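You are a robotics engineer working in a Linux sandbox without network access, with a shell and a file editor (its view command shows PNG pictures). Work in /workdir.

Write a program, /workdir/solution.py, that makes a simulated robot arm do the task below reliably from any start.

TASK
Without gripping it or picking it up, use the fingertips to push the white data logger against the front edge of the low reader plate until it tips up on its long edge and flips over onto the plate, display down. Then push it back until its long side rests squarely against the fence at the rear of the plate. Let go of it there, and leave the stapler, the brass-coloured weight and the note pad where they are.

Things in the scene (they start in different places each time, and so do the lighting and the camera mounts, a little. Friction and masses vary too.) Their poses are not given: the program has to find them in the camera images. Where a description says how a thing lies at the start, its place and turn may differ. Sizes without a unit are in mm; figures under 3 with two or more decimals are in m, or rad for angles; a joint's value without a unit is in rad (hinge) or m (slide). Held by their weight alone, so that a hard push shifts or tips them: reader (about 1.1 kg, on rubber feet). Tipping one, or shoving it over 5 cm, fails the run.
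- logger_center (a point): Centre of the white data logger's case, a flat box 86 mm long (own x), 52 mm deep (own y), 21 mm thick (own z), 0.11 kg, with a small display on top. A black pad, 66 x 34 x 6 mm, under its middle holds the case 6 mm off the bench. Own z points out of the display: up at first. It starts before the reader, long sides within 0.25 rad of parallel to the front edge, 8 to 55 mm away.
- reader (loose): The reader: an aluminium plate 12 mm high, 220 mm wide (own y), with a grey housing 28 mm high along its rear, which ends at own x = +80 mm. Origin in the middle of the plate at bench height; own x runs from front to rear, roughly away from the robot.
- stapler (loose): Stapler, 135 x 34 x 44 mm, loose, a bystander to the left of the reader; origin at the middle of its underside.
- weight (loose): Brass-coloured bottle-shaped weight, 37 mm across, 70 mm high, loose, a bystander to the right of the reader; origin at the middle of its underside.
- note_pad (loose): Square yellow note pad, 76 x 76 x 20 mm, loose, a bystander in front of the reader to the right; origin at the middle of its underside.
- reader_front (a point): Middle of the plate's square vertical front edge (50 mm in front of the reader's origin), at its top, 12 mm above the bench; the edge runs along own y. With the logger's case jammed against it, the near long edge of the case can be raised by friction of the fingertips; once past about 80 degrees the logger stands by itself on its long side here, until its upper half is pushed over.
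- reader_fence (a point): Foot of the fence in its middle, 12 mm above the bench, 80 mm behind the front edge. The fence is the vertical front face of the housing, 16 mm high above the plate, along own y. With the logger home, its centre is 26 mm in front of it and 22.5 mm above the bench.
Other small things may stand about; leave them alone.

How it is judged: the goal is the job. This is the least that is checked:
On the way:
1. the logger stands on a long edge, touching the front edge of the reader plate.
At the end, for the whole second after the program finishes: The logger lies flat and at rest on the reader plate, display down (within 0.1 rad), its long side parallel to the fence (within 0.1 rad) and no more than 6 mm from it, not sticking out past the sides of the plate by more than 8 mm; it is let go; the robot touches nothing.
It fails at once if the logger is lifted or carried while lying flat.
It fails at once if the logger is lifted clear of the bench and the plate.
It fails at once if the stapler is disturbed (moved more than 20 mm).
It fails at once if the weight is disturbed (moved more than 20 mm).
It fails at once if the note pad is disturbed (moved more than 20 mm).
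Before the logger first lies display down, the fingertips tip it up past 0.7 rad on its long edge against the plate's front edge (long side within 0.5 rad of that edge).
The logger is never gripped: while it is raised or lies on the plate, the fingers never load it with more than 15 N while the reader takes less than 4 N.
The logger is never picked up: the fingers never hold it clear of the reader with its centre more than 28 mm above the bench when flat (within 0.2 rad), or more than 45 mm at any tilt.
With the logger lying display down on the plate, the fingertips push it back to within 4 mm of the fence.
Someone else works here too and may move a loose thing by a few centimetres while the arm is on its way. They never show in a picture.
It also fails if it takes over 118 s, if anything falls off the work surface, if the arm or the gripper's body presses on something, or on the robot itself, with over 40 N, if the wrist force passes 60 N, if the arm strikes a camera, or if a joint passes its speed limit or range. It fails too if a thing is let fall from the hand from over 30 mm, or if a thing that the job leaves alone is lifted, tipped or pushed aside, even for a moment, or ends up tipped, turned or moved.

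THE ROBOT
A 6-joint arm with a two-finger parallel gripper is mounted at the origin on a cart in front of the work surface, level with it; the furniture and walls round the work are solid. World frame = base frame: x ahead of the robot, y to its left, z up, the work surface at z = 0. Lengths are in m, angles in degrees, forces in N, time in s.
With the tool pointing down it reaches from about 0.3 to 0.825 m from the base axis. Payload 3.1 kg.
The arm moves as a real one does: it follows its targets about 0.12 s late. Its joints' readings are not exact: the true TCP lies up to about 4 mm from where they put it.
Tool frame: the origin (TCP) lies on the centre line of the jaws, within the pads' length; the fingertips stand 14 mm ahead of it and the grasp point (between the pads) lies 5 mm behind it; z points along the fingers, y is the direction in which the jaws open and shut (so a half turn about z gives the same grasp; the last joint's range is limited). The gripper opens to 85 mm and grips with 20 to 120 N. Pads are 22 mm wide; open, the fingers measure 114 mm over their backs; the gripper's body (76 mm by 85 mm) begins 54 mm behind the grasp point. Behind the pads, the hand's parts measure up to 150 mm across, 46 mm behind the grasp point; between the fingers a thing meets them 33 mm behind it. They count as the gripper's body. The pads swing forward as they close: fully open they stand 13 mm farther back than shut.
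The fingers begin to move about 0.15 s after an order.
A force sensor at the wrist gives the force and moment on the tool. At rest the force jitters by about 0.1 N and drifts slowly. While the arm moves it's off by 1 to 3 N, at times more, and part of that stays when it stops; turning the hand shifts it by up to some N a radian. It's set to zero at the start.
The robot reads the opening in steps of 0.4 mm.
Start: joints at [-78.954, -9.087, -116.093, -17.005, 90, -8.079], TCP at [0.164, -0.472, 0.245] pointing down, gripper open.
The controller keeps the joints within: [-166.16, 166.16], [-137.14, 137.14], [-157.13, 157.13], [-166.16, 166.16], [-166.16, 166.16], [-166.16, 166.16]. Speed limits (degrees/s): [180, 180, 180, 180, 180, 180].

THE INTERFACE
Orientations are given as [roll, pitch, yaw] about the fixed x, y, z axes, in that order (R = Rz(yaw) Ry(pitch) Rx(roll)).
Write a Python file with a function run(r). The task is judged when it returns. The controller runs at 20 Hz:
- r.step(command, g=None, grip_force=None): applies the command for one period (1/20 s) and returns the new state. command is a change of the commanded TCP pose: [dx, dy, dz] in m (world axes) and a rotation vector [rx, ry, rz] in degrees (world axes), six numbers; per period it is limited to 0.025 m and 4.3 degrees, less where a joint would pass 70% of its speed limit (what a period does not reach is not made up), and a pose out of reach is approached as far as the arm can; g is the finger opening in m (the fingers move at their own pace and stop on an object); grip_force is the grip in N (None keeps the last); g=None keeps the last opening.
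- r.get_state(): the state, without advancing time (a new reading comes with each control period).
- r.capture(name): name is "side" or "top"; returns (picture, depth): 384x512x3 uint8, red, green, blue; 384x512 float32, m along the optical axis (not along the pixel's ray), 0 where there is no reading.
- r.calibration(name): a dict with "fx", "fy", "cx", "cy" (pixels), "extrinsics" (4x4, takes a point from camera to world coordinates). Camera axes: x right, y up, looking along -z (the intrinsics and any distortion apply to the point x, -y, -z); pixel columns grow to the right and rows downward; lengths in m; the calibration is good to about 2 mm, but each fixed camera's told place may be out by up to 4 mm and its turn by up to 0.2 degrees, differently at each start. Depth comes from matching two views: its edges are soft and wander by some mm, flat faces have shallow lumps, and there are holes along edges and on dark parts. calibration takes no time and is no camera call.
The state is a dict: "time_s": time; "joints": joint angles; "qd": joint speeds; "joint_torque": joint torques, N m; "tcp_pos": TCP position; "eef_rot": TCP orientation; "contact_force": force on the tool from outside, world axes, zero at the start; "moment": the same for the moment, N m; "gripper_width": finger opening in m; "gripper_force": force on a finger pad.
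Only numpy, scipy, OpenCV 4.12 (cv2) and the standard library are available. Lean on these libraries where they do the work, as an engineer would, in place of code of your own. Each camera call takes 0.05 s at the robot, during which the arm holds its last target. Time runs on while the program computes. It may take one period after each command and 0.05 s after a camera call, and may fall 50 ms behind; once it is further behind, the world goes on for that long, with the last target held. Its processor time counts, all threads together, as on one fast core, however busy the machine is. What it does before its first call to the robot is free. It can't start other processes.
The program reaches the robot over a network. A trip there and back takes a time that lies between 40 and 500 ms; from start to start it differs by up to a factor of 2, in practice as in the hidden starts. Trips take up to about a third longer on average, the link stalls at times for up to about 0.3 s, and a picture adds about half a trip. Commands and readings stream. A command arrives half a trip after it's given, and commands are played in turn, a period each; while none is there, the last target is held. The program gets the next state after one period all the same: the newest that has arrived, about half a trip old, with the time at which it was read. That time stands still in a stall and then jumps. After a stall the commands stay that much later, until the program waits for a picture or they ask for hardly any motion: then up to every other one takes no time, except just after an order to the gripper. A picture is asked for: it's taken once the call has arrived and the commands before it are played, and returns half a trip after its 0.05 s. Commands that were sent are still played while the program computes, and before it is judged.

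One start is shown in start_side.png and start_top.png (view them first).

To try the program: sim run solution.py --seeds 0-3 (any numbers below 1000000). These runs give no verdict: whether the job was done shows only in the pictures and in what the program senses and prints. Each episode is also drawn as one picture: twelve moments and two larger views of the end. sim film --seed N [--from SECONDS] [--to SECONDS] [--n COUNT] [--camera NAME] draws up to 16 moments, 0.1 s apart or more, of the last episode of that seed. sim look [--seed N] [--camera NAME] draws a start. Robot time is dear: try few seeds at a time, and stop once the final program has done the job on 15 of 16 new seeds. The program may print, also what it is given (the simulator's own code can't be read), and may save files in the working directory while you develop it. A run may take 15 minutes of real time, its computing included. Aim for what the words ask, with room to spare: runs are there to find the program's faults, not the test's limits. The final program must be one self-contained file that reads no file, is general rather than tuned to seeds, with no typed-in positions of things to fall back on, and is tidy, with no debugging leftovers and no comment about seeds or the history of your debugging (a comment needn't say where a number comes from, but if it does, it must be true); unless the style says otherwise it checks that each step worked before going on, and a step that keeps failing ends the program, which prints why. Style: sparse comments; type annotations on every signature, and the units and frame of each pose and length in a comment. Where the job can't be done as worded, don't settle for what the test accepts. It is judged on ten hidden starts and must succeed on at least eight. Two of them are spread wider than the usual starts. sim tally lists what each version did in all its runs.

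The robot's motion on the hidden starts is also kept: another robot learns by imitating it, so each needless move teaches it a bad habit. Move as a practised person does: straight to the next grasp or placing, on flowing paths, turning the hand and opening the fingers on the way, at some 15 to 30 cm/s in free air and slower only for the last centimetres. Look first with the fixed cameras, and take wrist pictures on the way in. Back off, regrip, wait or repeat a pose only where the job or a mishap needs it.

View /workdir/start_side.png

View /workdir/start_top.png

```bash
cd /workdir; ls -la; sim --help; sim run --help; sim look --help; sim film --help; nproc; python3 -c "import matplotlib; print(1)"
```

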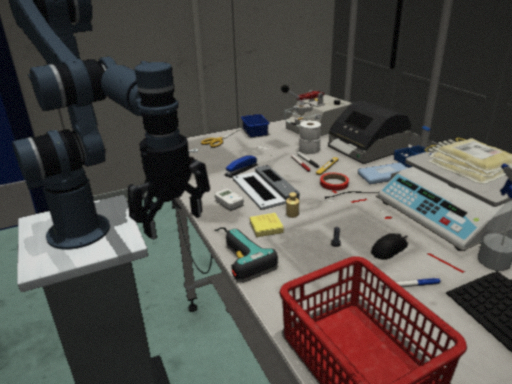

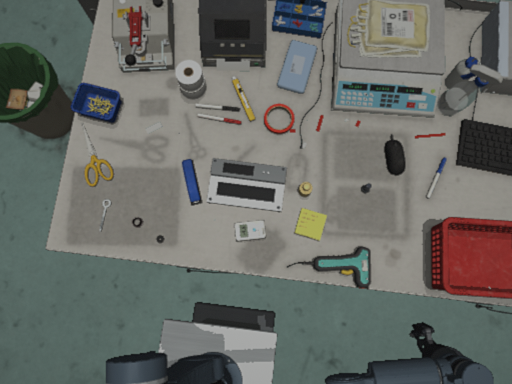

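```text
total 572
drwxr-xr-x  3 agent agent   4096 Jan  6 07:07 .
drwxr-xr-x 23 root  root    4096 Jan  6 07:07 ..
drwxr-xr-x  2 agent agent   4096 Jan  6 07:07 pics
-rw-r--r--  1 agent agent 325784 Jan  1  1970 start_side.png
-rw-r--r--  1 agent agent 242408 Jan  1  1970 start_top.png
usage: sim [-h] {run,look,film,tally} ...

positional arguments:
  {run,look,film,tally}

options:
  -h, --help            show this help message and exit
usage: sim run [-h] [--seeds SEEDS] [--film] program

positional arguments:
  program

options:
  -h, --help     show this help message and exit
  --seeds SEEDS
  --film
usage: sim look [-h] [--seed SEED] [--camera CAMERA]

options:
  -h, --help       show this help message and exit
  --seed SEED
  --camera CAMERA
usage: sim film [-h] [--seed SEED] [--from START] [--to STOP] [--n N]
                [--camera CAMERA]

options:
  -h, --help       show this help message and exit
  --seed SEED
  --from START
  --to STOP
  --n N
  --camera CAMERA
4
Traceback (most recent call last):
  File "<string>", line 1, in <module>
    import matplotlib; print(1)
    ^^^^^^^^^^^^^^^^^
ModuleNotFoundError: No module named 'matplotlib'
```

```bash
cd /workdir; mkdir -p d; cat > cap.py <<'E'
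import numpy as np, pickle, time, os
def run(r):
    out={}
    print(r.get_state())
    for n in ("top","side"):
        out[n]=[r.capture(n) for _ in range(3)]
        out[n+"_cal"]=r.calibration(n)
        print(r.get_state()["time_s"])
    print(out["top_cal"],out["side_cal"])
    k=len(os.listdir("d"))
    pickle.dump(out,open("d/c%d_%d.pkl"%(k,int(out["top"][0][0].sum())%1000),"wb"))
E
sim run cap.py --seeds 0-3; ls d pics; sim tally
```

```text
seed 0: ran (6.21 s)
  peaks (forces smoothed over 0.04 s; joint_speed as a share of its limit): {'wrist_N': 0.07, 'joint_speed': 0.0}
  printed:
    {'time_s': 0.0, 'joints': array([ -78.94609023,   -9.08164582, -116.47445362,  -16.57424177,
             90.07960715,   -8.08171298]), 'qd': array([ 0.11546739, -0.09771389, -0.20440444, -0.07426339, -0.14598245,
            0.0047059 ]), 'joint_torque': array([ 9.39432194e-03, -2.34572477e+01,  1.82337369e+01, -4.42787338e+00,
            4.04192016e-03,  3.74789978e-03]), 'tcp_pos': array([ 0.16346399, -0.46855733,  0.24006783]), 'eef_rot': array([-179.8060979 ,    0.79924441,  -70.86359348]), 'contact_force': array([0., 0., 0.]), 'moment': array([-3.14509100e-05, -4.42524352e-04,  2.67687583e-04]), 'gripper_force': 0.0, 'gripper_width': 0.085456}
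    2.1417
    4.5833
    {'fx': 458.78810239897905, 'fy': 458.78810239897905, 'cx': 260.1439058420036, 'cy': 188.22855748448166, 'extrinsics': array([[-2.77510540e-03,  9.76599669e-01, -2.15047404e-01,
             2.70202570e-01],
           [-9.99995386e-01, -2.44448920e-03,  1.80334776e-03,
            -6.04433286e-02],
           [ 1.23546777e-03,  2.15051416e-01,  9.76601947e-01,
             1.32850323e+00],
           [ 0.00000000e+00,  0.00000000e+00,  0.00000000e+00,
             1.00000000e+00]])} {'fx': 431.5071592374088, 'fy': 431.5071592374088, 'cx': 265.0886641384824, 'cy': 184.7077541544911, 'extrinsics': array([[ 0.8852679 ,  0.23400391, -0.40192401,  0.00996845],
           [-0.46467217,  0.40878027, -0.78547977, -1.11922293],
           [-0.01950673,  0.88212293,  0.47061516,  0.66387924],
           [ 0.        ,  0.        ,  0.        ,  1.        ]])}
seed 1: ran (5.74 s)
  peaks (forces smoothed over 0.04 s; joint_speed as a share of its limit): {'wrist_N': 0.07, 'joint_speed': 0.0}
  printed:
    {'time_s': 0.0, 'joints': array([ -78.94468323,   -9.08035637, -116.4764158 ,  -16.57564228,
             90.08000461,   -8.07799139]), 'qd': array([-0.01842599, -0.00332839, -0.17584729, -0.00173845,  0.22660103,
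            0.1736486 ]), 'joint_torque': array([ 1.14816066e-02, -2.34698695e+01,  1.82385008e+01, -4.42644395e+00,
            1.46782585e-02,  8.86117645e-03]), 'tcp_pos': array([ 0.16347589, -0.46854744,  0.24004313]), 'eef_rot': array([-179.80549614,    0.8010339 ,  -70.86590497]), 'contact_force': array([0., 0., 0.]), 'moment': array([0.00512911, 0.00341921, 0.0019327 ]), 'gripper_force': 0.0, 'gripper_width': 0.085456}
    2.05
    4.1833
    {'fx': 458.78810239897905, 'fy': 458.78810239897905, 'cx': 260.1439058420036, 'cy': 188.22855748448166, 'extrinsics': array([[-0.0190456 ,  0.98142172, -0.19091534,  0.27245235],
           [-0.99980881, -0.01784916,  0.00798469, -0.07188889],
           [ 0.00442867,  0.19103091,  0.98157403,  1.32560747],
           [ 0.        ,  0.        ,  0.        ,  1.        ]])} {'fx': 431.5071592374088, 'fy': 431.5071592374088, 'cx': 265.0886641384824, 'cy': 184.7077541544911, 'extrinsics': array([[ 0.89179825,  0.23288461, -0.38789255,  0.02749496],
           [-0.45234862,  0.44237186, -0.77439516, -1.11402343],
           [-0.00875197,  0.86606691,  0.49985148,  0.68684145],
           [ 0.        ,  0.        ,  0.        ,  1.        ]])}
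seed 2: ran (4.36 s)
  peaks (forces smoothed over 0.04 s; joint_speed as a share of its limit): {'wrist_N': 0.07, 'joint_speed': 0.0}
  printed:
    {'time_s': 0.0, 'joints': array([ -78.94278941,   -9.08030821, -116.47551088,  -16.57437298,
             90.07847383,   -8.0768626 ]), 'qd': array([-0.0425712 , -0.12421549,  0.112619  ,  0.07617872,  0.13278284,
           -0.13766449]), 'joint_torque': array([ 9.42889999e-03, -2.34783540e+01,  1.82333607e+01, -4.42806526e+00,
            4.91530622e-03, -7.03567552e-03]), 'tcp_pos': array([ 0.16348571, -0.46854343,  0.24004678]), 'eef_rot': array([-179.80696953,    0.80166126,  -70.86513851]), 'contact_force': array([0., 0., 0.]), 'moment': array([-7.87376405e-05,  7.45147460e-04,  5.61910821e-04]), 'gripper_force': 0.0, 'gripper_width': 0.085456}
    1.325
    2.8583
    {'fx': 458.78810239897905, 'fy': 458.78810239897905, 'cx': 260.1439058420036, 'cy': 188.22855748448166, 'extrinsics': array([[-0.02424609,  0.97762864, -0.2089363 ,  0.25697099],
           [-0.99967809, -0.02527231, -0.00224305, -0.078457  ],
           [-0.00747317,  0.20881466,  0.97792668,  1.35224194],
           [ 0.        ,  0.        ,  0.        ,  1.        ]])} {'fx': 431.5071592374088, 'fy': 431.5071592374088, 'cx': 265.0886641384824, 'cy': 184.7077541544911, 'extrinsics': array([[ 0.89282921,  0.22357037, -0.39098886,  0.03202073],
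           [-0.45007104,  0.40993047, -0.79334297, -1.12030818],
           [-0.01708974,  0.88429254,  0.46662045,  0.68157479],
           [ 0.        ,  0.        ,  0.        ,  1.        ]])}
seed 3: ran (4.57 s)
  peaks (forces smoothed over 0.04 s; joint_speed as a share of its limit): {'wrist_N': 0.07, 'joint_speed': 0.0}
  printed:
    {'time_s': 0.0, 'joints': array([ -78.94415403,   -9.08056138, -116.47691618,  -16.57453287,
             90.08189829,   -8.07873275]), 'qd': array([-0.0744576 ,  0.05928099,  0.01068185,  0.11472094, -0.02278776,
           -0.09219552]), 'joint_torque': array([ 1.37283041e-03, -2.34926088e+01,  1.82311923e+01, -4.41726660e+00,
            9.45738994e-03, -1.48255932e-03]), 'tcp_pos': array([ 0.16348593, -0.4685375 ,  0.24003618]), 'eef_rot': array([-179.80341345,    0.8021561 ,  -70.86463249]), 'contact_force': array([0., 0., 0.]), 'moment': array([-0.00403786,  0.00063244,  0.00307816]), 'gripper_force': 0.0, 'gripper_width': 0.085456}
    1.4417
    3.1
    {'fx': 458.78810239897905, 'fy': 458.78810239897905, 'cx': 260.1439058420036, 'cy': 188.22855748448166, 'extrinsics': array([[ 1.90115060e-02,  9.80063259e-01, -1.97774043e-01,
             2.72454021e-01],
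           [-9.99819258e-01,  1.86121973e-02, -3.87785554e-03,
            -7.90076264e-02],
           [-1.19534248e-04,  1.97812020e-01,  9.80239966e-01,
             1.34758076e+00],
           [ 0.00000000e+00,  0.00000000e+00,  0.00000000e+00,
             1.00000000e+00]])} {'fx': 431.5071592374088, 'fy': 431.5071592374088, 'cx': 265.0886641384824, 'cy': 184.7077541544911, 'extrinsics': array([[ 0.89645427,  0.19151364, -0.39961515,  0.00962709],
           [-0.44236099,  0.44006929, -0.78144467, -1.12365795],
           [ 0.02620104,  0.87730356,  0.47922016,  0.67792201],
           [ 0.        ,  0.        ,  0.        ,  1.        ]])}
4 run
d:
c0_2.pkl
c1_988.pkl
c2_730.pkl
c3_130.pkl

pics:
version 1, cap.py: 4 runs, on seeds 0-3; peak wrist force 0 N, highest fall 0 mm, largest shift of a thing to be left alone 0 mm
The program as it stands hasn't run.
```

```bash
cd /workdir; cat > v.py <<'E'
import pickle,glob,numpy as np,cv2
def cloud(d,c):
    v,u=np.mgrid[:384,:512]
    p=np.stack([(u-c['cx'])/c['fx']*d,-(v-c['cy'])/c['fy']*d,-d],-1)
    T=c['extrinsics'];return p@T[:3,:3].T+T[:3,3]
if __name__=="__main__":
  rows=[];rows2=[]
  for f in sorted(glob.glob('d/c*'))[:4]:
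    o=pickle.load(open(f,'rb'))
    for n,R,box in(('top',rows,(165,135,160,125)),('side',rows2,(190,135,160,125))):
        im,d=o[n][0];P=cloud(d,o[n+'_cal']);x,y,w,h=box
        z=cv2.applyColorMap(np.clip((P[...,2]+.005)/.045*255,0,255).astype(np.uint8),cv2.COLORMAP_TURBO);z[d==0]=0
        R.append(np.vstack([cv2.resize(a[y:y+h,x:x+w],None,fx=3,fy=3,interpolation=cv2.INTER_CUBIC if i==0 else 0) for i,a in enumerate((im[...,::-1],z))]))
        print(n,np.std((o[n][1][1]-d)[(d>0)&(o[n][1][1]>0)][:]),np.median(abs(o[n][1][1]-d)[y:y+h,x:x+w]),np.std(o[n][1][0].astype(float)-im))
  cv2.imwrite('a.png',np.hstack(rows));cv2.imwrite('b.png',np.hstack(rows2))
E
python3 v.py
```

View /workdir/a.png

View /workdir/b.png

```text
top 0.0073590535 0.0029454827 0.8459597384830101
side 0.00951942 0.003329873 2.887095738834367
top 0.0074489485 0.0028854609 0.8313701019006404
side 0.010013947 0.0032975078 3.0102368636412424
top 0.007176819 0.002772212 0.821916310349256
side 0.009263381 0.0030590296 2.9181929412223453
top 0.0069614234 0.0028423667 0.8027254653676392
side 0.009610646 0.0030984282 2.947959670928684
```

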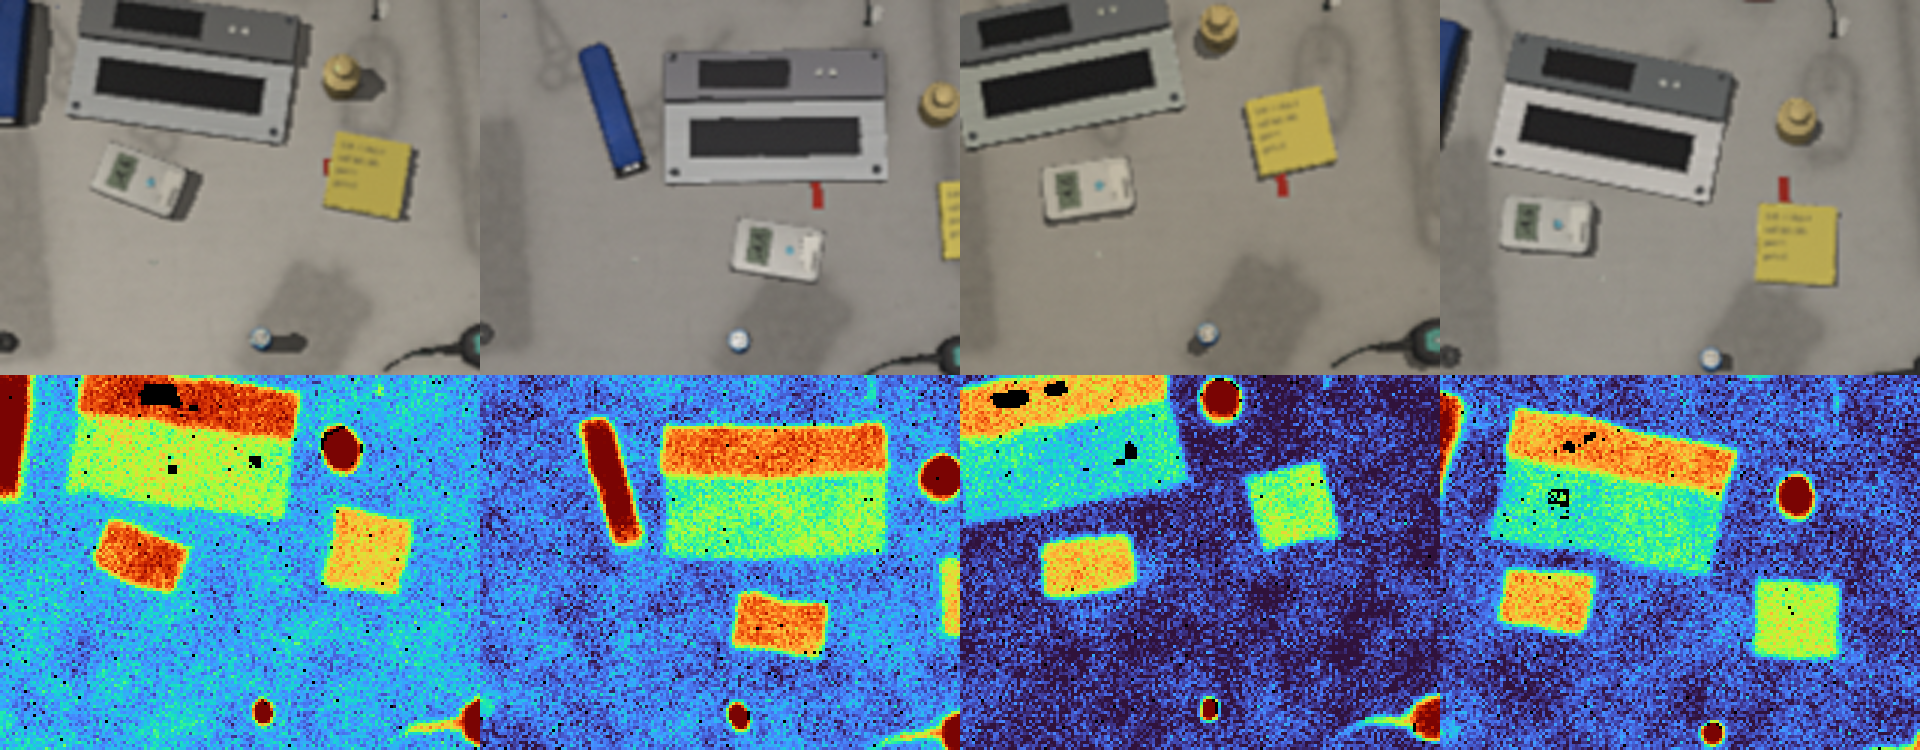

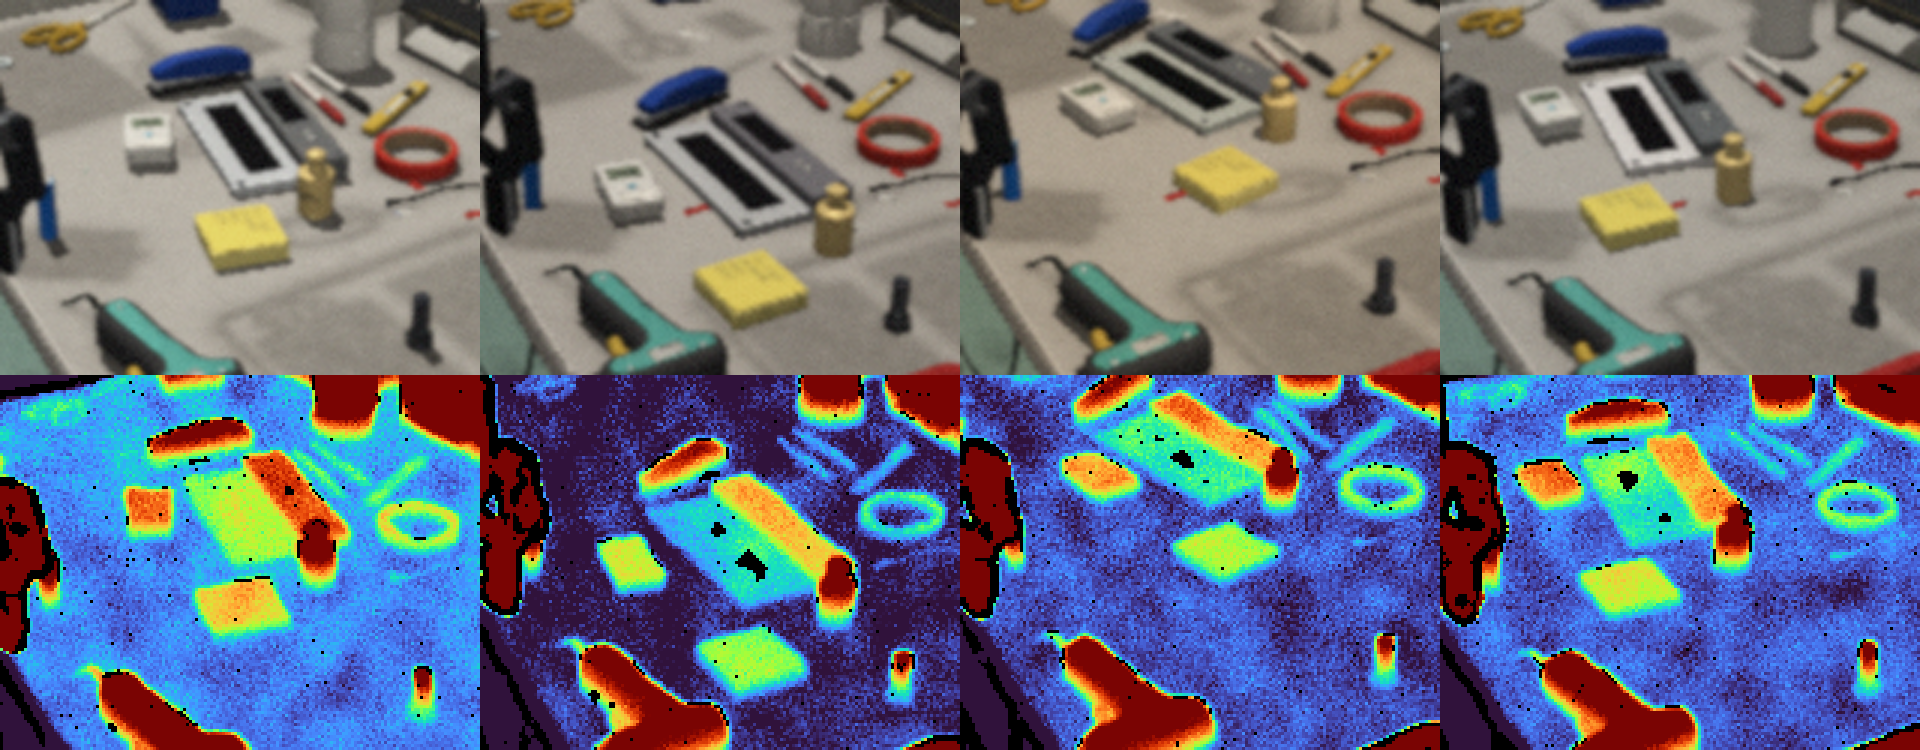

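```bash
cd /workdir; for s in 4 5 6 7 8 9 10 11 12 13 14 15; do sim look --seed $s --camera top; done | tail -3; ls pics; python3 - <<'E'
import cv2,glob,numpy as np
fs=sorted(glob.glob('pics/*top*'));ims=[cv2.imread(f) for f in fs];print(ims[0].shape)
k=ims[0].shape[1]/512
ims=[cv2.resize(i[int(120*k):int(290*k),int(150*k):int(370*k)],(440,340)) for i in ims][:12]
cv2.imwrite('a.png',np.vstack([np.hstack(ims[i:i+4]) for i in (0,4,8)]))
E
```

View /workdir/a.png

```text
picture: /workdir/pics/look_10.png
picture: /workdir/pics/look_11.png
picture: /workdir/pics/look_12.png
look_1.png
look_10.png
look_11.png
look_12.png
look_2.png
look_3.png
look_4.png
look_5.png
look_6.png
look_7.png
look_8.png
look_9.png
Traceback (most recent call last):
  File "<stdin>", line 2, in <module>
IndexError: list index out of range
```

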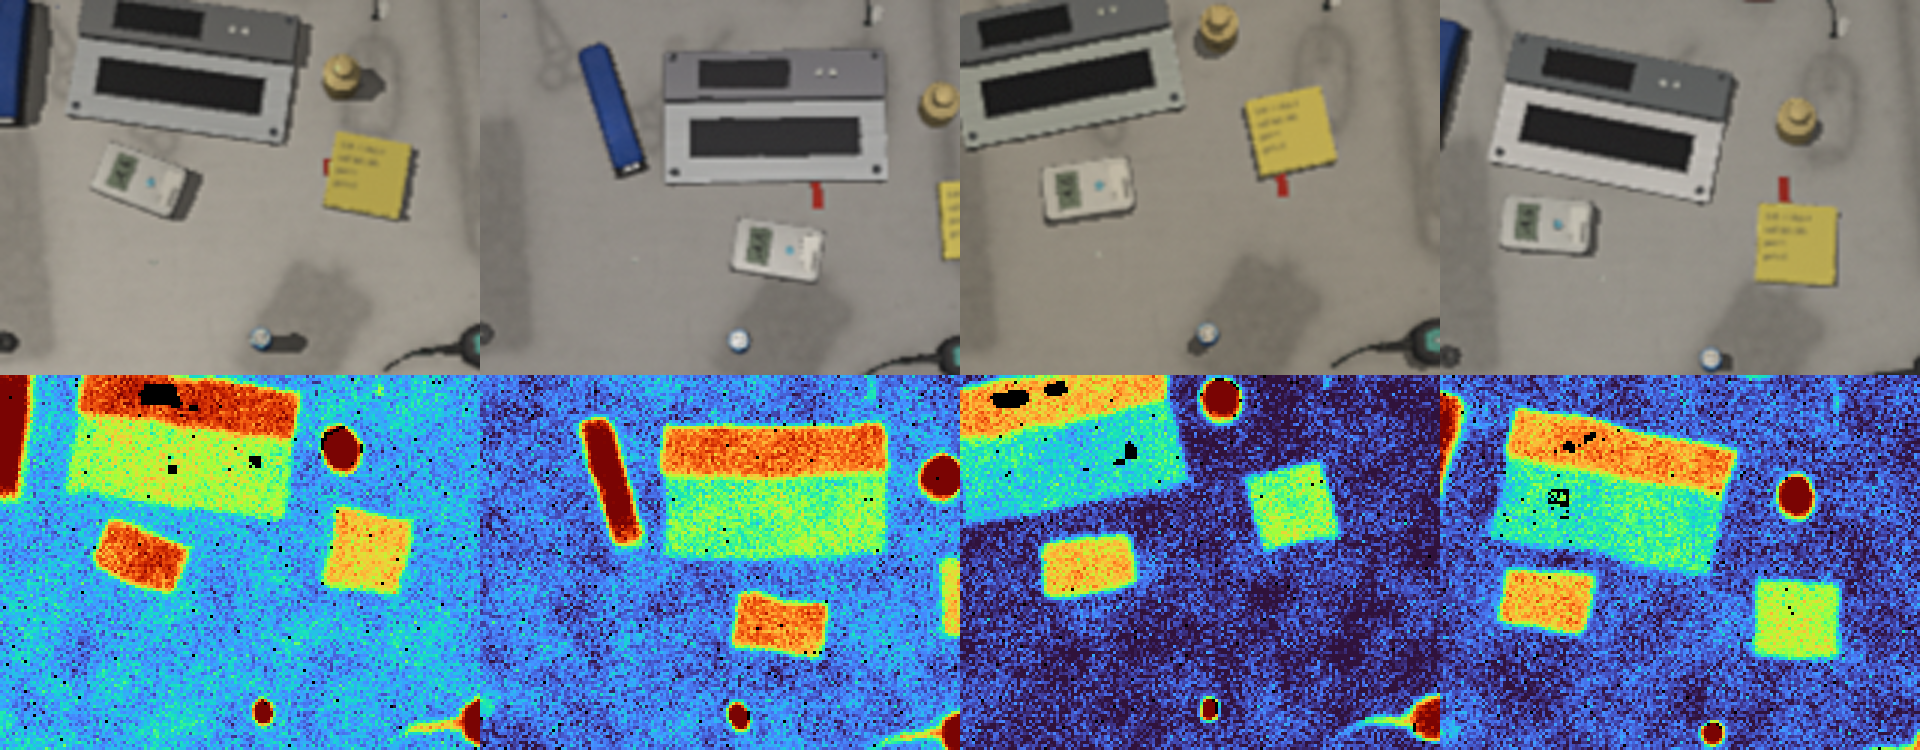

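```bash
cd /workdir; python3 - <<'E'
import cv2,glob,numpy as np
ims=[cv2.imread('pics/look_%d.png'%i) for i in range(1,13)];print(ims[0].shape)
k=ims[0].shape[1]/512
ims=[cv2.resize(i[int(120*k):int(290*k),int(150*k):int(370*k)],(440,340)) for i in ims][:12]
cv2.imwrite('a.png',np.vstack([np.hstack(ims[i:i+4]) for i in (0,4,8)]))
E
```

View /workdir/a.png

```text
(384, 512, 3)
```

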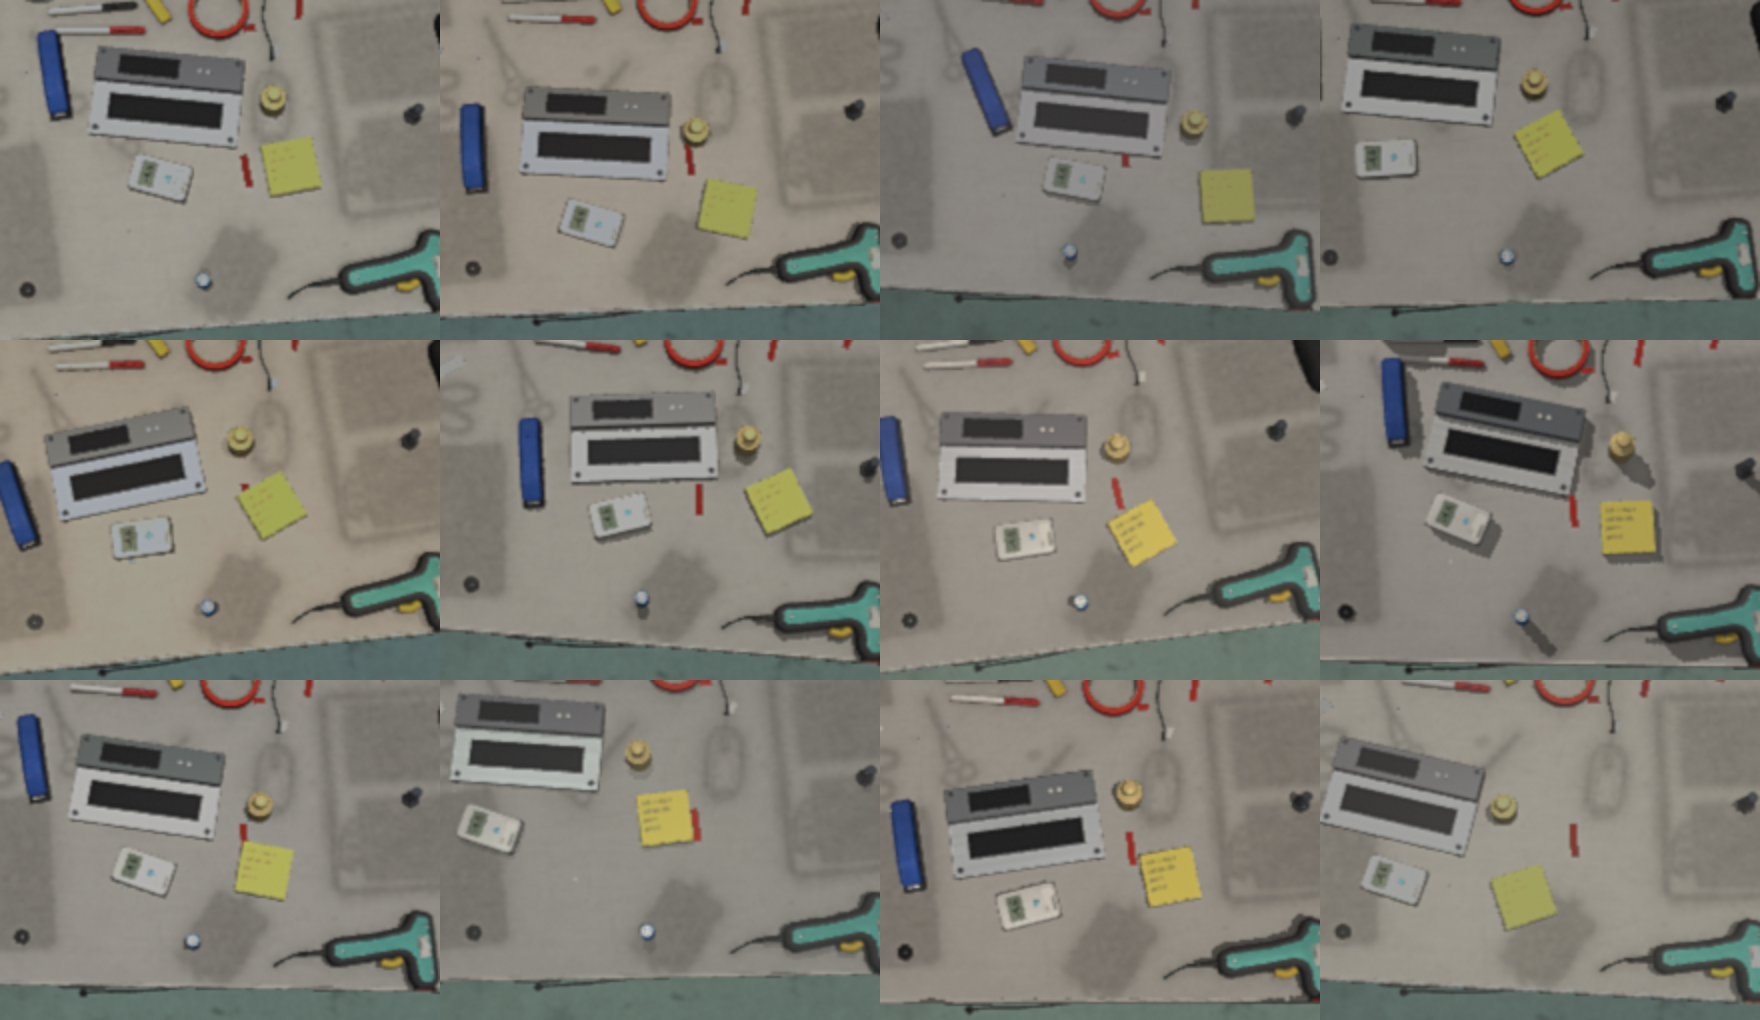

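```bash
cd /workdir; cat > perc.py <<'E'
"""Flip the data logger over the reader's front edge and push it home against the fence.

Lengths are in m, angles in rad, forces in N and times in s unless a comment says otherwise.
A planar pose is (x, y, yaw) in the world frame. The edge frame has its origin on the bench under
the middle of the plate's front edge, x towards the fence, y to the left and z up.
"""
from __future__ import annotations

from typing import Any, Callable

import cv2
import numpy as np
from scipy.interpolate import BSpline
from scipy.optimize import least_squares
from scipy.spatial.transform import Rotation

Array = np.ndarray
Box = tuple[float, float, float, float, float]  # x from, x to, half width, z from, z to; m, own frame

PLATE_TOP, PLATE_HALF_WIDTH, FENCE_X = 0.012, 0.110, 0.080  # m, edge frame
LENGTH, DEPTH, THICK, FOOT = 0.086, 0.052, 0.021, 0.006  # m, logger's case and the pad under it
READER: list[Box] = [(0.0, FENCE_X, PLATE_HALF_WIDTH, 0.0, PLATE_TOP),
                     (FENCE_X, 0.130, PLATE_HALF_WIDTH, 0.0, 0.028)]
# The logger's planar pose is that of its centre, with x across its long sides.
UPRIGHT: list[Box] = [(-DEPTH / 2, DEPTH / 2, LENGTH / 2, FOOT, FOOT + THICK)]
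FLIPPED: list[Box] = [(-DEPTH / 2, DEPTH / 2, LENGTH / 2, PLATE_TOP, PLATE_TOP + THICK),
                      (-0.017, 0.017, 0.033, PLATE_TOP + THICK, PLATE_TOP + THICK + FOOT)]
STANDING: list[Box] = [(-THICK / 2, THICK / 2, LENGTH / 2, 0.0, PLATE_TOP + DEPTH - 0.004)]


class Failure(Exception):
    """A step did not work and the job cannot go on."""


def turn(yaw: float) -> Array:
    c, s = np.cos(yaw), np.sin(yaw)
    return np.array([[c, -s, 0.0], [s, c, 0.0], [0.0, 0.0, 1.0]])


def to_world(pose: Array, local: Any) -> Array:
    """Points (m) in the frame of a planar pose -> world frame."""
    return np.asarray(local) @ turn(pose[2]).T + [pose[0], pose[1], 0.0]


def to_local(pose: Array, world: Any) -> Array:
    """Points (m) in the world frame -> frame of a planar pose."""
    return (np.asarray(world) - [pose[0], pose[1], 0.0]) @ turn(pose[2])


def relative(frame: Array, pose: Array) -> Array:
    """A planar pose (m, m, rad) as seen from another one."""
    return np.append(to_local(frame, [pose[0], pose[1], 0.0])[:2], pose[2] - frame[2])


def compose(frame: Array, pose: Any) -> Array:
    """Inverse of relative()."""
    return np.append(to_world(frame, [pose[0], pose[1], 0.0])[:2], pose[2] + frame[2])


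class View:
    """One picture as world points (m), levelled so that the bench lies at z = 0."""

    def __init__(self, picture: Array, depth: Array, calibration: dict) -> None:
        self.picture, self.calibration = picture, calibration
        self.mount = np.asarray(calibration["extrinsics"])
        self.eye = self.mount[:3, 3]
        rows, cols = np.indices(depth.shape)
        self.rays = np.dstack([(cols - calibration["cx"]) / calibration["fx"],
                               (calibration["cy"] - rows) / calibration["fy"],
                               -np.ones(depth.shape)]) @ self.mount[:3, :3].T
        self.valid = depth > 0
        points = self.eye + self.rays * depth[..., None]
        x, y, z = points[::3, ::3][self.valid[::3, ::3]].T
        near = (x > 0.35) & (x < 0.75) & (abs(y) < 0.35) & (abs(z) < 0.03)
        basis, z = np.column_stack([x[near], y[near], np.ones(near.sum())]), z[near]
        plane = np.array([0.0, 0.0, np.percentile(z, 35)])
        for band in (0.007, 0.006, 0.005, 0.005):
            bench = abs(z - basis @ plane) < band
            plane = np.linalg.lstsq(basis[bench], z[bench], rcond=None)[0]
        level = points[..., :2] @ plane[:2] + plane[2]
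        self.points = self.eye + self.rays * (depth * self.eye[2] / (self.eye[2] - level))[..., None]

    def pixels(self, world: Array) -> Array:
        """World points (m) -> (column, row)."""
        p, c = (world - self.eye) @ self.mount[:3, :3], self.calibration
        return np.column_stack([c["cx"] - c["fx"] * p[:, 0] / p[:, 2], c["cy"] + c["fy"] * p[:, 1] / p[:, 2]])

    def window(self, pose: Array, shape: list[Box], margin: float) -> tuple[slice, slice]:
        corners = [(x, y, z) for x0, x1, w, _, top in shape
                   for x in (x0 - margin, x1 + margin) for y in (-w - margin, w + margin) for z in (0.0, top)]
        col, row, width, height = cv2.boundingRect(self.pixels(to_world(pose, corners)).astype(np.int32))
        return slice(max(row, 0), row + height), slice(max(col, 0), col + width)

    def render(self, window: tuple[slice, slice], things: list[tuple[Array, list[Box]]]) -> Array:
        """Height (m) at which each ray would meet the things or the bench, softened as the camera's is."""
        rays = self.rays[window]
        height = np.zeros(rays.shape[:2])
        for pose, shape in things:
            eye, inverse = to_local(pose, self.eye), 1.0 / (np.moveaxis(rays @ turn(pose[2]), 2, 0) + 1e-12)
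            for x0, x1, w, z0, z1 in shape:
                a = (np.array([x0, -w, z0]) - eye)[:, None, None] * inverse
                b = (np.array([x1, w, z1]) - eye)[:, None, None] * inverse
                enter, leave = np.minimum(a, b).max(0), np.maximum(a, b).min(0)
                height = np.maximum(height, np.where(enter < leave, eye[2] + enter * rays[..., 2], 0.0))
        return cv2.GaussianBlur(height, (0, 0), 1.0)

    def colour(self, world: Array) -> Array:
        """Median red, green and blue at world points (m)."""
        cols, rows = np.rint(self.pixels(world)).astype(int).T
        return np.median(self.picture[rows.clip(0, 383), cols.clip(0, 511)], axis=0)


def search(view: View, shape: list[Box], around: Array, reach: tuple[float, float, float],
           ignore: Array | None = None) -> Array:
    """Coarse planar pose of a shape within reach (m, m, rad) of a pose, in that pose's axes.

    ignore is the pose of the reader when the shape sought is the logger.
    """
    cell, border, cap = 0.004, 0.010, 0.045  # m
    points = view.points[view.valid]
    keep = (points[:, 2] > -0.015) & (points[:, 2] < 0.075)
    keep &= np.hypot(*(points[:, :2] - around[:2]).T) < np.hypot(*reach[:2]) + 0.2
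    points = points[keep]
    height = points[:, 2].clip(0.0, cap)
    rgb = view.picture[view.valid][keep].astype(float)
    height[(rgb.min(1) < 0.55 * rgb.max(1)) & (rgb.max(1) > 70)] = 0.0  # neither thing sought is colourful
    if ignore is not None:
        x, y, _ = to_local(ignore, points).T
        height[(x > -0.003) & (x < 0.14) & (abs(y) < PLATE_HALF_WIDTH + 0.005) & (x > FENCE_X - 0.002)] = 0.0
    xs = np.arange(shape[0][0] - border, max(box[1] for box in shape) + border, cell)
    ys = np.arange(-shape[0][2] - border, shape[0][2] + border, cell)
    template = np.zeros((len(xs), len(ys)), np.float32)
    for x0, x1, w, _, top in shape:
        template[np.ix_((xs >= x0) & (xs < x1), abs(ys) < w)] = min(top, cap)
    span = np.hypot(*reach[:2]) if reach[2] > 0.3 else max(reach[:2])
    origin = np.array([xs[0], ys[0]]) - span
    size = np.array(template.shape) + int(2 * span / cell)
    shifts = np.indices(size - template.shape + 1).transpose(1, 2, 0) * cell - span
    best, found = np.inf, around
    for yaw in np.arange(-reach[2], reach[2] + 0.01, 0.06):
        frame = around + [0.0, 0.0, yaw]
        index = np.rint((to_local(frame, points)[:, :2] - origin) / cell).astype(int)
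        inside = ((index >= 0) & (index < size)).all(1)
        flat = np.ravel_multi_index(index[inside].T, size)
        count, total = (np.bincount(flat, weights, size.prod()).reshape(size)
                        for weights in (None, height[inside]))
        mean = (total / np.maximum(count, 1)).astype(np.float32)
        seen = (count > 0).astype(np.float32)
        total_seen, squares, cross, own = (
            cv2.matchTemplate(a, b, cv2.TM_CCORR) for a, b in
            ((seen, np.ones_like(template)), (mean ** 2, np.ones_like(template)), (mean, template), (seen, template ** 2)))
        cost = (squares - 2 * cross + own) / np.maximum(total_seen, 1)
        cost[total_seen < 0.3 * template.size] = np.inf
        cost[(abs(shifts @ turn(yaw)[:2, :2].T) > reach[:2]).any(2)] = np.inf
        at = np.unravel_index(cost.argmin(), cost.shape)
        if cost[at] < best:
            best, found = cost[at], compose(frame, [*shifts[at], 0.0])
    return found


def refine(view: View, shape: list[Box], guess: Array,
           others: list[tuple[Array, list[Box]]]) -> tuple[Array, float]:
    """Planar pose that best explains the depths, and the share of the shape's pixels that agree."""
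    window = view.window(guess, shape, 0.015)
    height = view.points[window][..., 2]
    blocked = cv2.dilate((view.valid[window] & (height > 0.08)).astype(np.uint8), np.ones((5, 5), np.uint8))
    usable = view.valid[window] & (blocked == 0)
    background = view.render(window, others)
    steps = np.diag([0.0015, 0.0015, 0.0015 / shape[0][2]])  # m, m, rad

    def misfit(pose: Array) -> Array:
        return (np.maximum(view.render(window, [(pose, shape)]), background) - height)[usable]

    def slope(pose: Array) -> Array:
        return np.column_stack([(misfit(pose + step) - misfit(pose - step)) / (2 * step.sum()) for step in steps])

    if usable.sum() < 50:
        return guess, 0.0
    pose = least_squares(misfit, guess, slope, x_scale=steps.sum(0), loss="cauchy", f_scale=0.005, max_nfev=8).x
    own = (view.render(window, [(pose, shape)]) > background + 0.008)[usable]
    return pose, float((abs(misfit(pose))[own] < 0.006).sum() / max(own.sum(), 50))
E
cat > tp.py <<'E'
import pickle,glob,time
from perc import *
np.set_printoptions(precision=4,suppress=True)
for f in sorted(glob.glob('d/c*')):
    o=pickle.load(open(f,'rb'));print(f)
    for n in('top','side'):
      for k in range(3):
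        t=time.process_time();v=View(*o[n][k],o[n+'_cal']);t1=time.process_time()
        r0=search(v,READER,np.array([.53,0,0]),(.17,.25,.6)) if n=='top' else search(v,READER,R+[.02,.03,.1],(.06,.06,.3))
        t2=time.process_time()
        l0=search(v,UPRIGHT,compose(r0,[-.08,0,0]),(.06,.13,.6))
        t3=time.process_time()
        R,q=refine(v,READER,r0,[(l0,UPRIGHT)]);L,ql=refine(v,UPRIGHT,l0,[(R,READER)])
        print(n,r0,R,round(q,2),L,round(ql,2),relative(R,L),np.diff([t,t1,t2,t3,time.process_time()]))
E
OMP_NUM_THREADS=1 python3 tp.py
```

```text
d/c0_2.pkl
top [ 0.5799  0.0414 -0.18  ] [ 0.5781  0.0372 -0.1647] 0.94 [ 0.5237  0.0695 -0.3973] 0.85 [-0.059   0.0229 -0.2326] [0.0289 0.1555 0.0636 0.0703]
top [ 0.5792  0.0375 -0.18  ] [ 0.5783  0.0371 -0.1756] 0.92 [ 0.5242  0.0677 -0.3897] 0.89 [-0.0585  0.0206 -0.2141] [0.0196 0.1478 0.0625 0.0433]
top [ 0.5831  0.0368 -0.18  ] [ 0.5787  0.0372 -0.1698] 0.94 [ 0.5234  0.0697 -0.411 ] 0.88 [-0.06    0.0227 -0.2412] [0.0111 0.1513 0.065  0.0737]
side [ 0.5769  0.0388 -0.1898] [ 0.5793  0.0457 -0.1712] 0.89 [ 0.5272  0.0829 -0.3707] 0.92 [-0.0577  0.0278 -0.1995] [0.0136 0.0385 0.0364 0.0324]
side [ 0.5822  0.0505 -0.1912] [ 0.5787  0.0444 -0.1606] 0.88 [ 0.5289  0.0789 -0.4073] 0.82 [-0.0547  0.026  -0.2468] [0.0105 0.0363 0.0373 0.0426]
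side [ 0.5819  0.049  -0.1806] [ 0.5804  0.0469 -0.1703] 0.9 [ 0.5265  0.0808 -0.4049] 0.88 [-0.0588  0.0243 -0.2346] [0.0115 0.0378 0.0371 0.0232]
d/c1_988.pkl
top [ 0.5249 -0.0868  0.06  ] [ 0.5212 -0.0843  0.0354] 0.94 [ 0.4528 -0.0882 -0.1354] 0.9 [-0.0685 -0.0015 -0.1707] [0.0152 0.1547 0.0627 0.0655]
top [ 0.5249 -0.0868  0.06  ] [ 0.5209 -0.0841  0.0331] 0.94 [ 0.4521 -0.0881 -0.1584] 0.91 [-0.0689 -0.0018 -0.1915] [0.0115 0.1578 0.0616 0.0698]
top [ 0.5249 -0.0868  0.06  ] [ 0.5208 -0.0839  0.0347] 0.93 [ 0.4527 -0.0868 -0.1362] 0.92 [-0.0681 -0.0005 -0.1709] [0.0107 0.1502 0.0627 0.0631]
side [ 0.5252 -0.0861  0.0147] [ 0.5237 -0.0846  0.0171] 0.93 [ 0.4556 -0.0905 -0.163 ] 0.88 [-0.0682 -0.0048 -0.1801] [0.0111 0.0388 0.0417 0.0501]
side [ 0.5236 -0.0785 -0.0029] [ 0.5237 -0.0833  0.0206] 0.94 [ 0.4548 -0.0857 -0.1688] 0.9 [-0.0689 -0.0009 -0.1894] [0.0111 0.0389 0.0409 0.0503]
side [ 0.5237 -0.0813  0.0006] [ 0.5224 -0.0818  0.0036] 0.93 [ 0.4535 -0.0862 -0.1929] 0.85 [-0.0689 -0.0042 -0.1964] [0.0109 0.0381 0.0409 0.0345]
d/c2_730.pkl
top [0.565  0.0853 0.18  ] [0.5642 0.0837 0.1723] 0.94 [0.5002 0.07   0.1065] 0.93 [-0.0654 -0.0025 -0.0658] [0.0112 0.159  0.0657 0.0569]
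top [0.565  0.0853 0.18  ] [0.5641 0.0828 0.1811] 0.94 [0.5011 0.069  0.1131] 0.92 [-0.0644 -0.0022 -0.068 ] [0.0113 0.1553 0.0648 0.0709]
top [0.565  0.0853 0.18  ] [0.5643 0.083  0.1796] 0.94 [0.5006 0.0692 0.1136] 0.94 [-0.0651 -0.0022 -0.066 ] [0.0133 0.1579 0.0646 0.0822]
side [0.5742 0.0749 0.1596] [0.5733 0.075  0.1791] 0.91 [0.5088 0.0645 0.1518] 0.97 [-0.0653  0.0012 -0.0273] [0.0115 0.0358 0.0356 0.0437]
side [0.5751 0.0763 0.2191] [0.5733 0.073  0.1683] 0.92 [0.5082 0.0631 0.1437] 0.95 [-0.0658  0.0012 -0.0245] [0.0128 0.0355 0.0358 0.0491]
side [0.5748 0.0745 0.2083] [0.5731 0.0744 0.1675] 0.93 [0.5099 0.0629 0.1495] 0.97 [-0.0642 -0.0009 -0.018 ] [0.0107 0.0362 0.0363 0.0421]
d/c3_130.pkl
top [ 0.5427  0.0604 -0.18  ] [ 0.5393  0.0622 -0.1994] 0.93 [ 0.4958  0.1109 -0.1088] 0.91 [-0.0522  0.0391  0.0906] [0.0115 0.1511 0.0608 0.0583]
top [ 0.5427  0.0604 -0.18  ] [ 0.5396  0.0625 -0.2035] 0.94 [ 0.4956  0.1109 -0.1035] 0.89 [-0.0529  0.0385  0.1   ] [0.0103 0.1499 0.0616 0.075 ]
top [ 0.5427  0.0604 -0.18  ] [ 0.5397  0.0621 -0.198 ] 0.95 [ 0.4956  0.1104 -0.1023] 0.92 [-0.0528  0.0386  0.0957] [0.0103 0.1527 0.0608 0.0658]
side [ 0.5389  0.063  -0.158 ] [ 0.5359  0.0611 -0.1844] 0.92 [ 0.4931  0.1135 -0.0398] 0.97 [-0.0517  0.0437  0.1446] [0.0109 0.0357 0.0339 0.0448]
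side [ 0.5393  0.07   -0.2044] [ 0.536   0.0635 -0.1956] 0.9 [ 0.493   0.1143 -0.0282] 0.99 [-0.0521  0.0415  0.1674] [0.0112 0.0353 0.0337 0.0463]
side [ 0.5373  0.0518 -0.1556] [ 0.5352  0.064  -0.1788] 0.93 [ 0.4927  0.1124 -0.0404] 0.93 [-0.0504  0.0401  0.1384] [0.0105 0.0359 0.034  0.0469]
```

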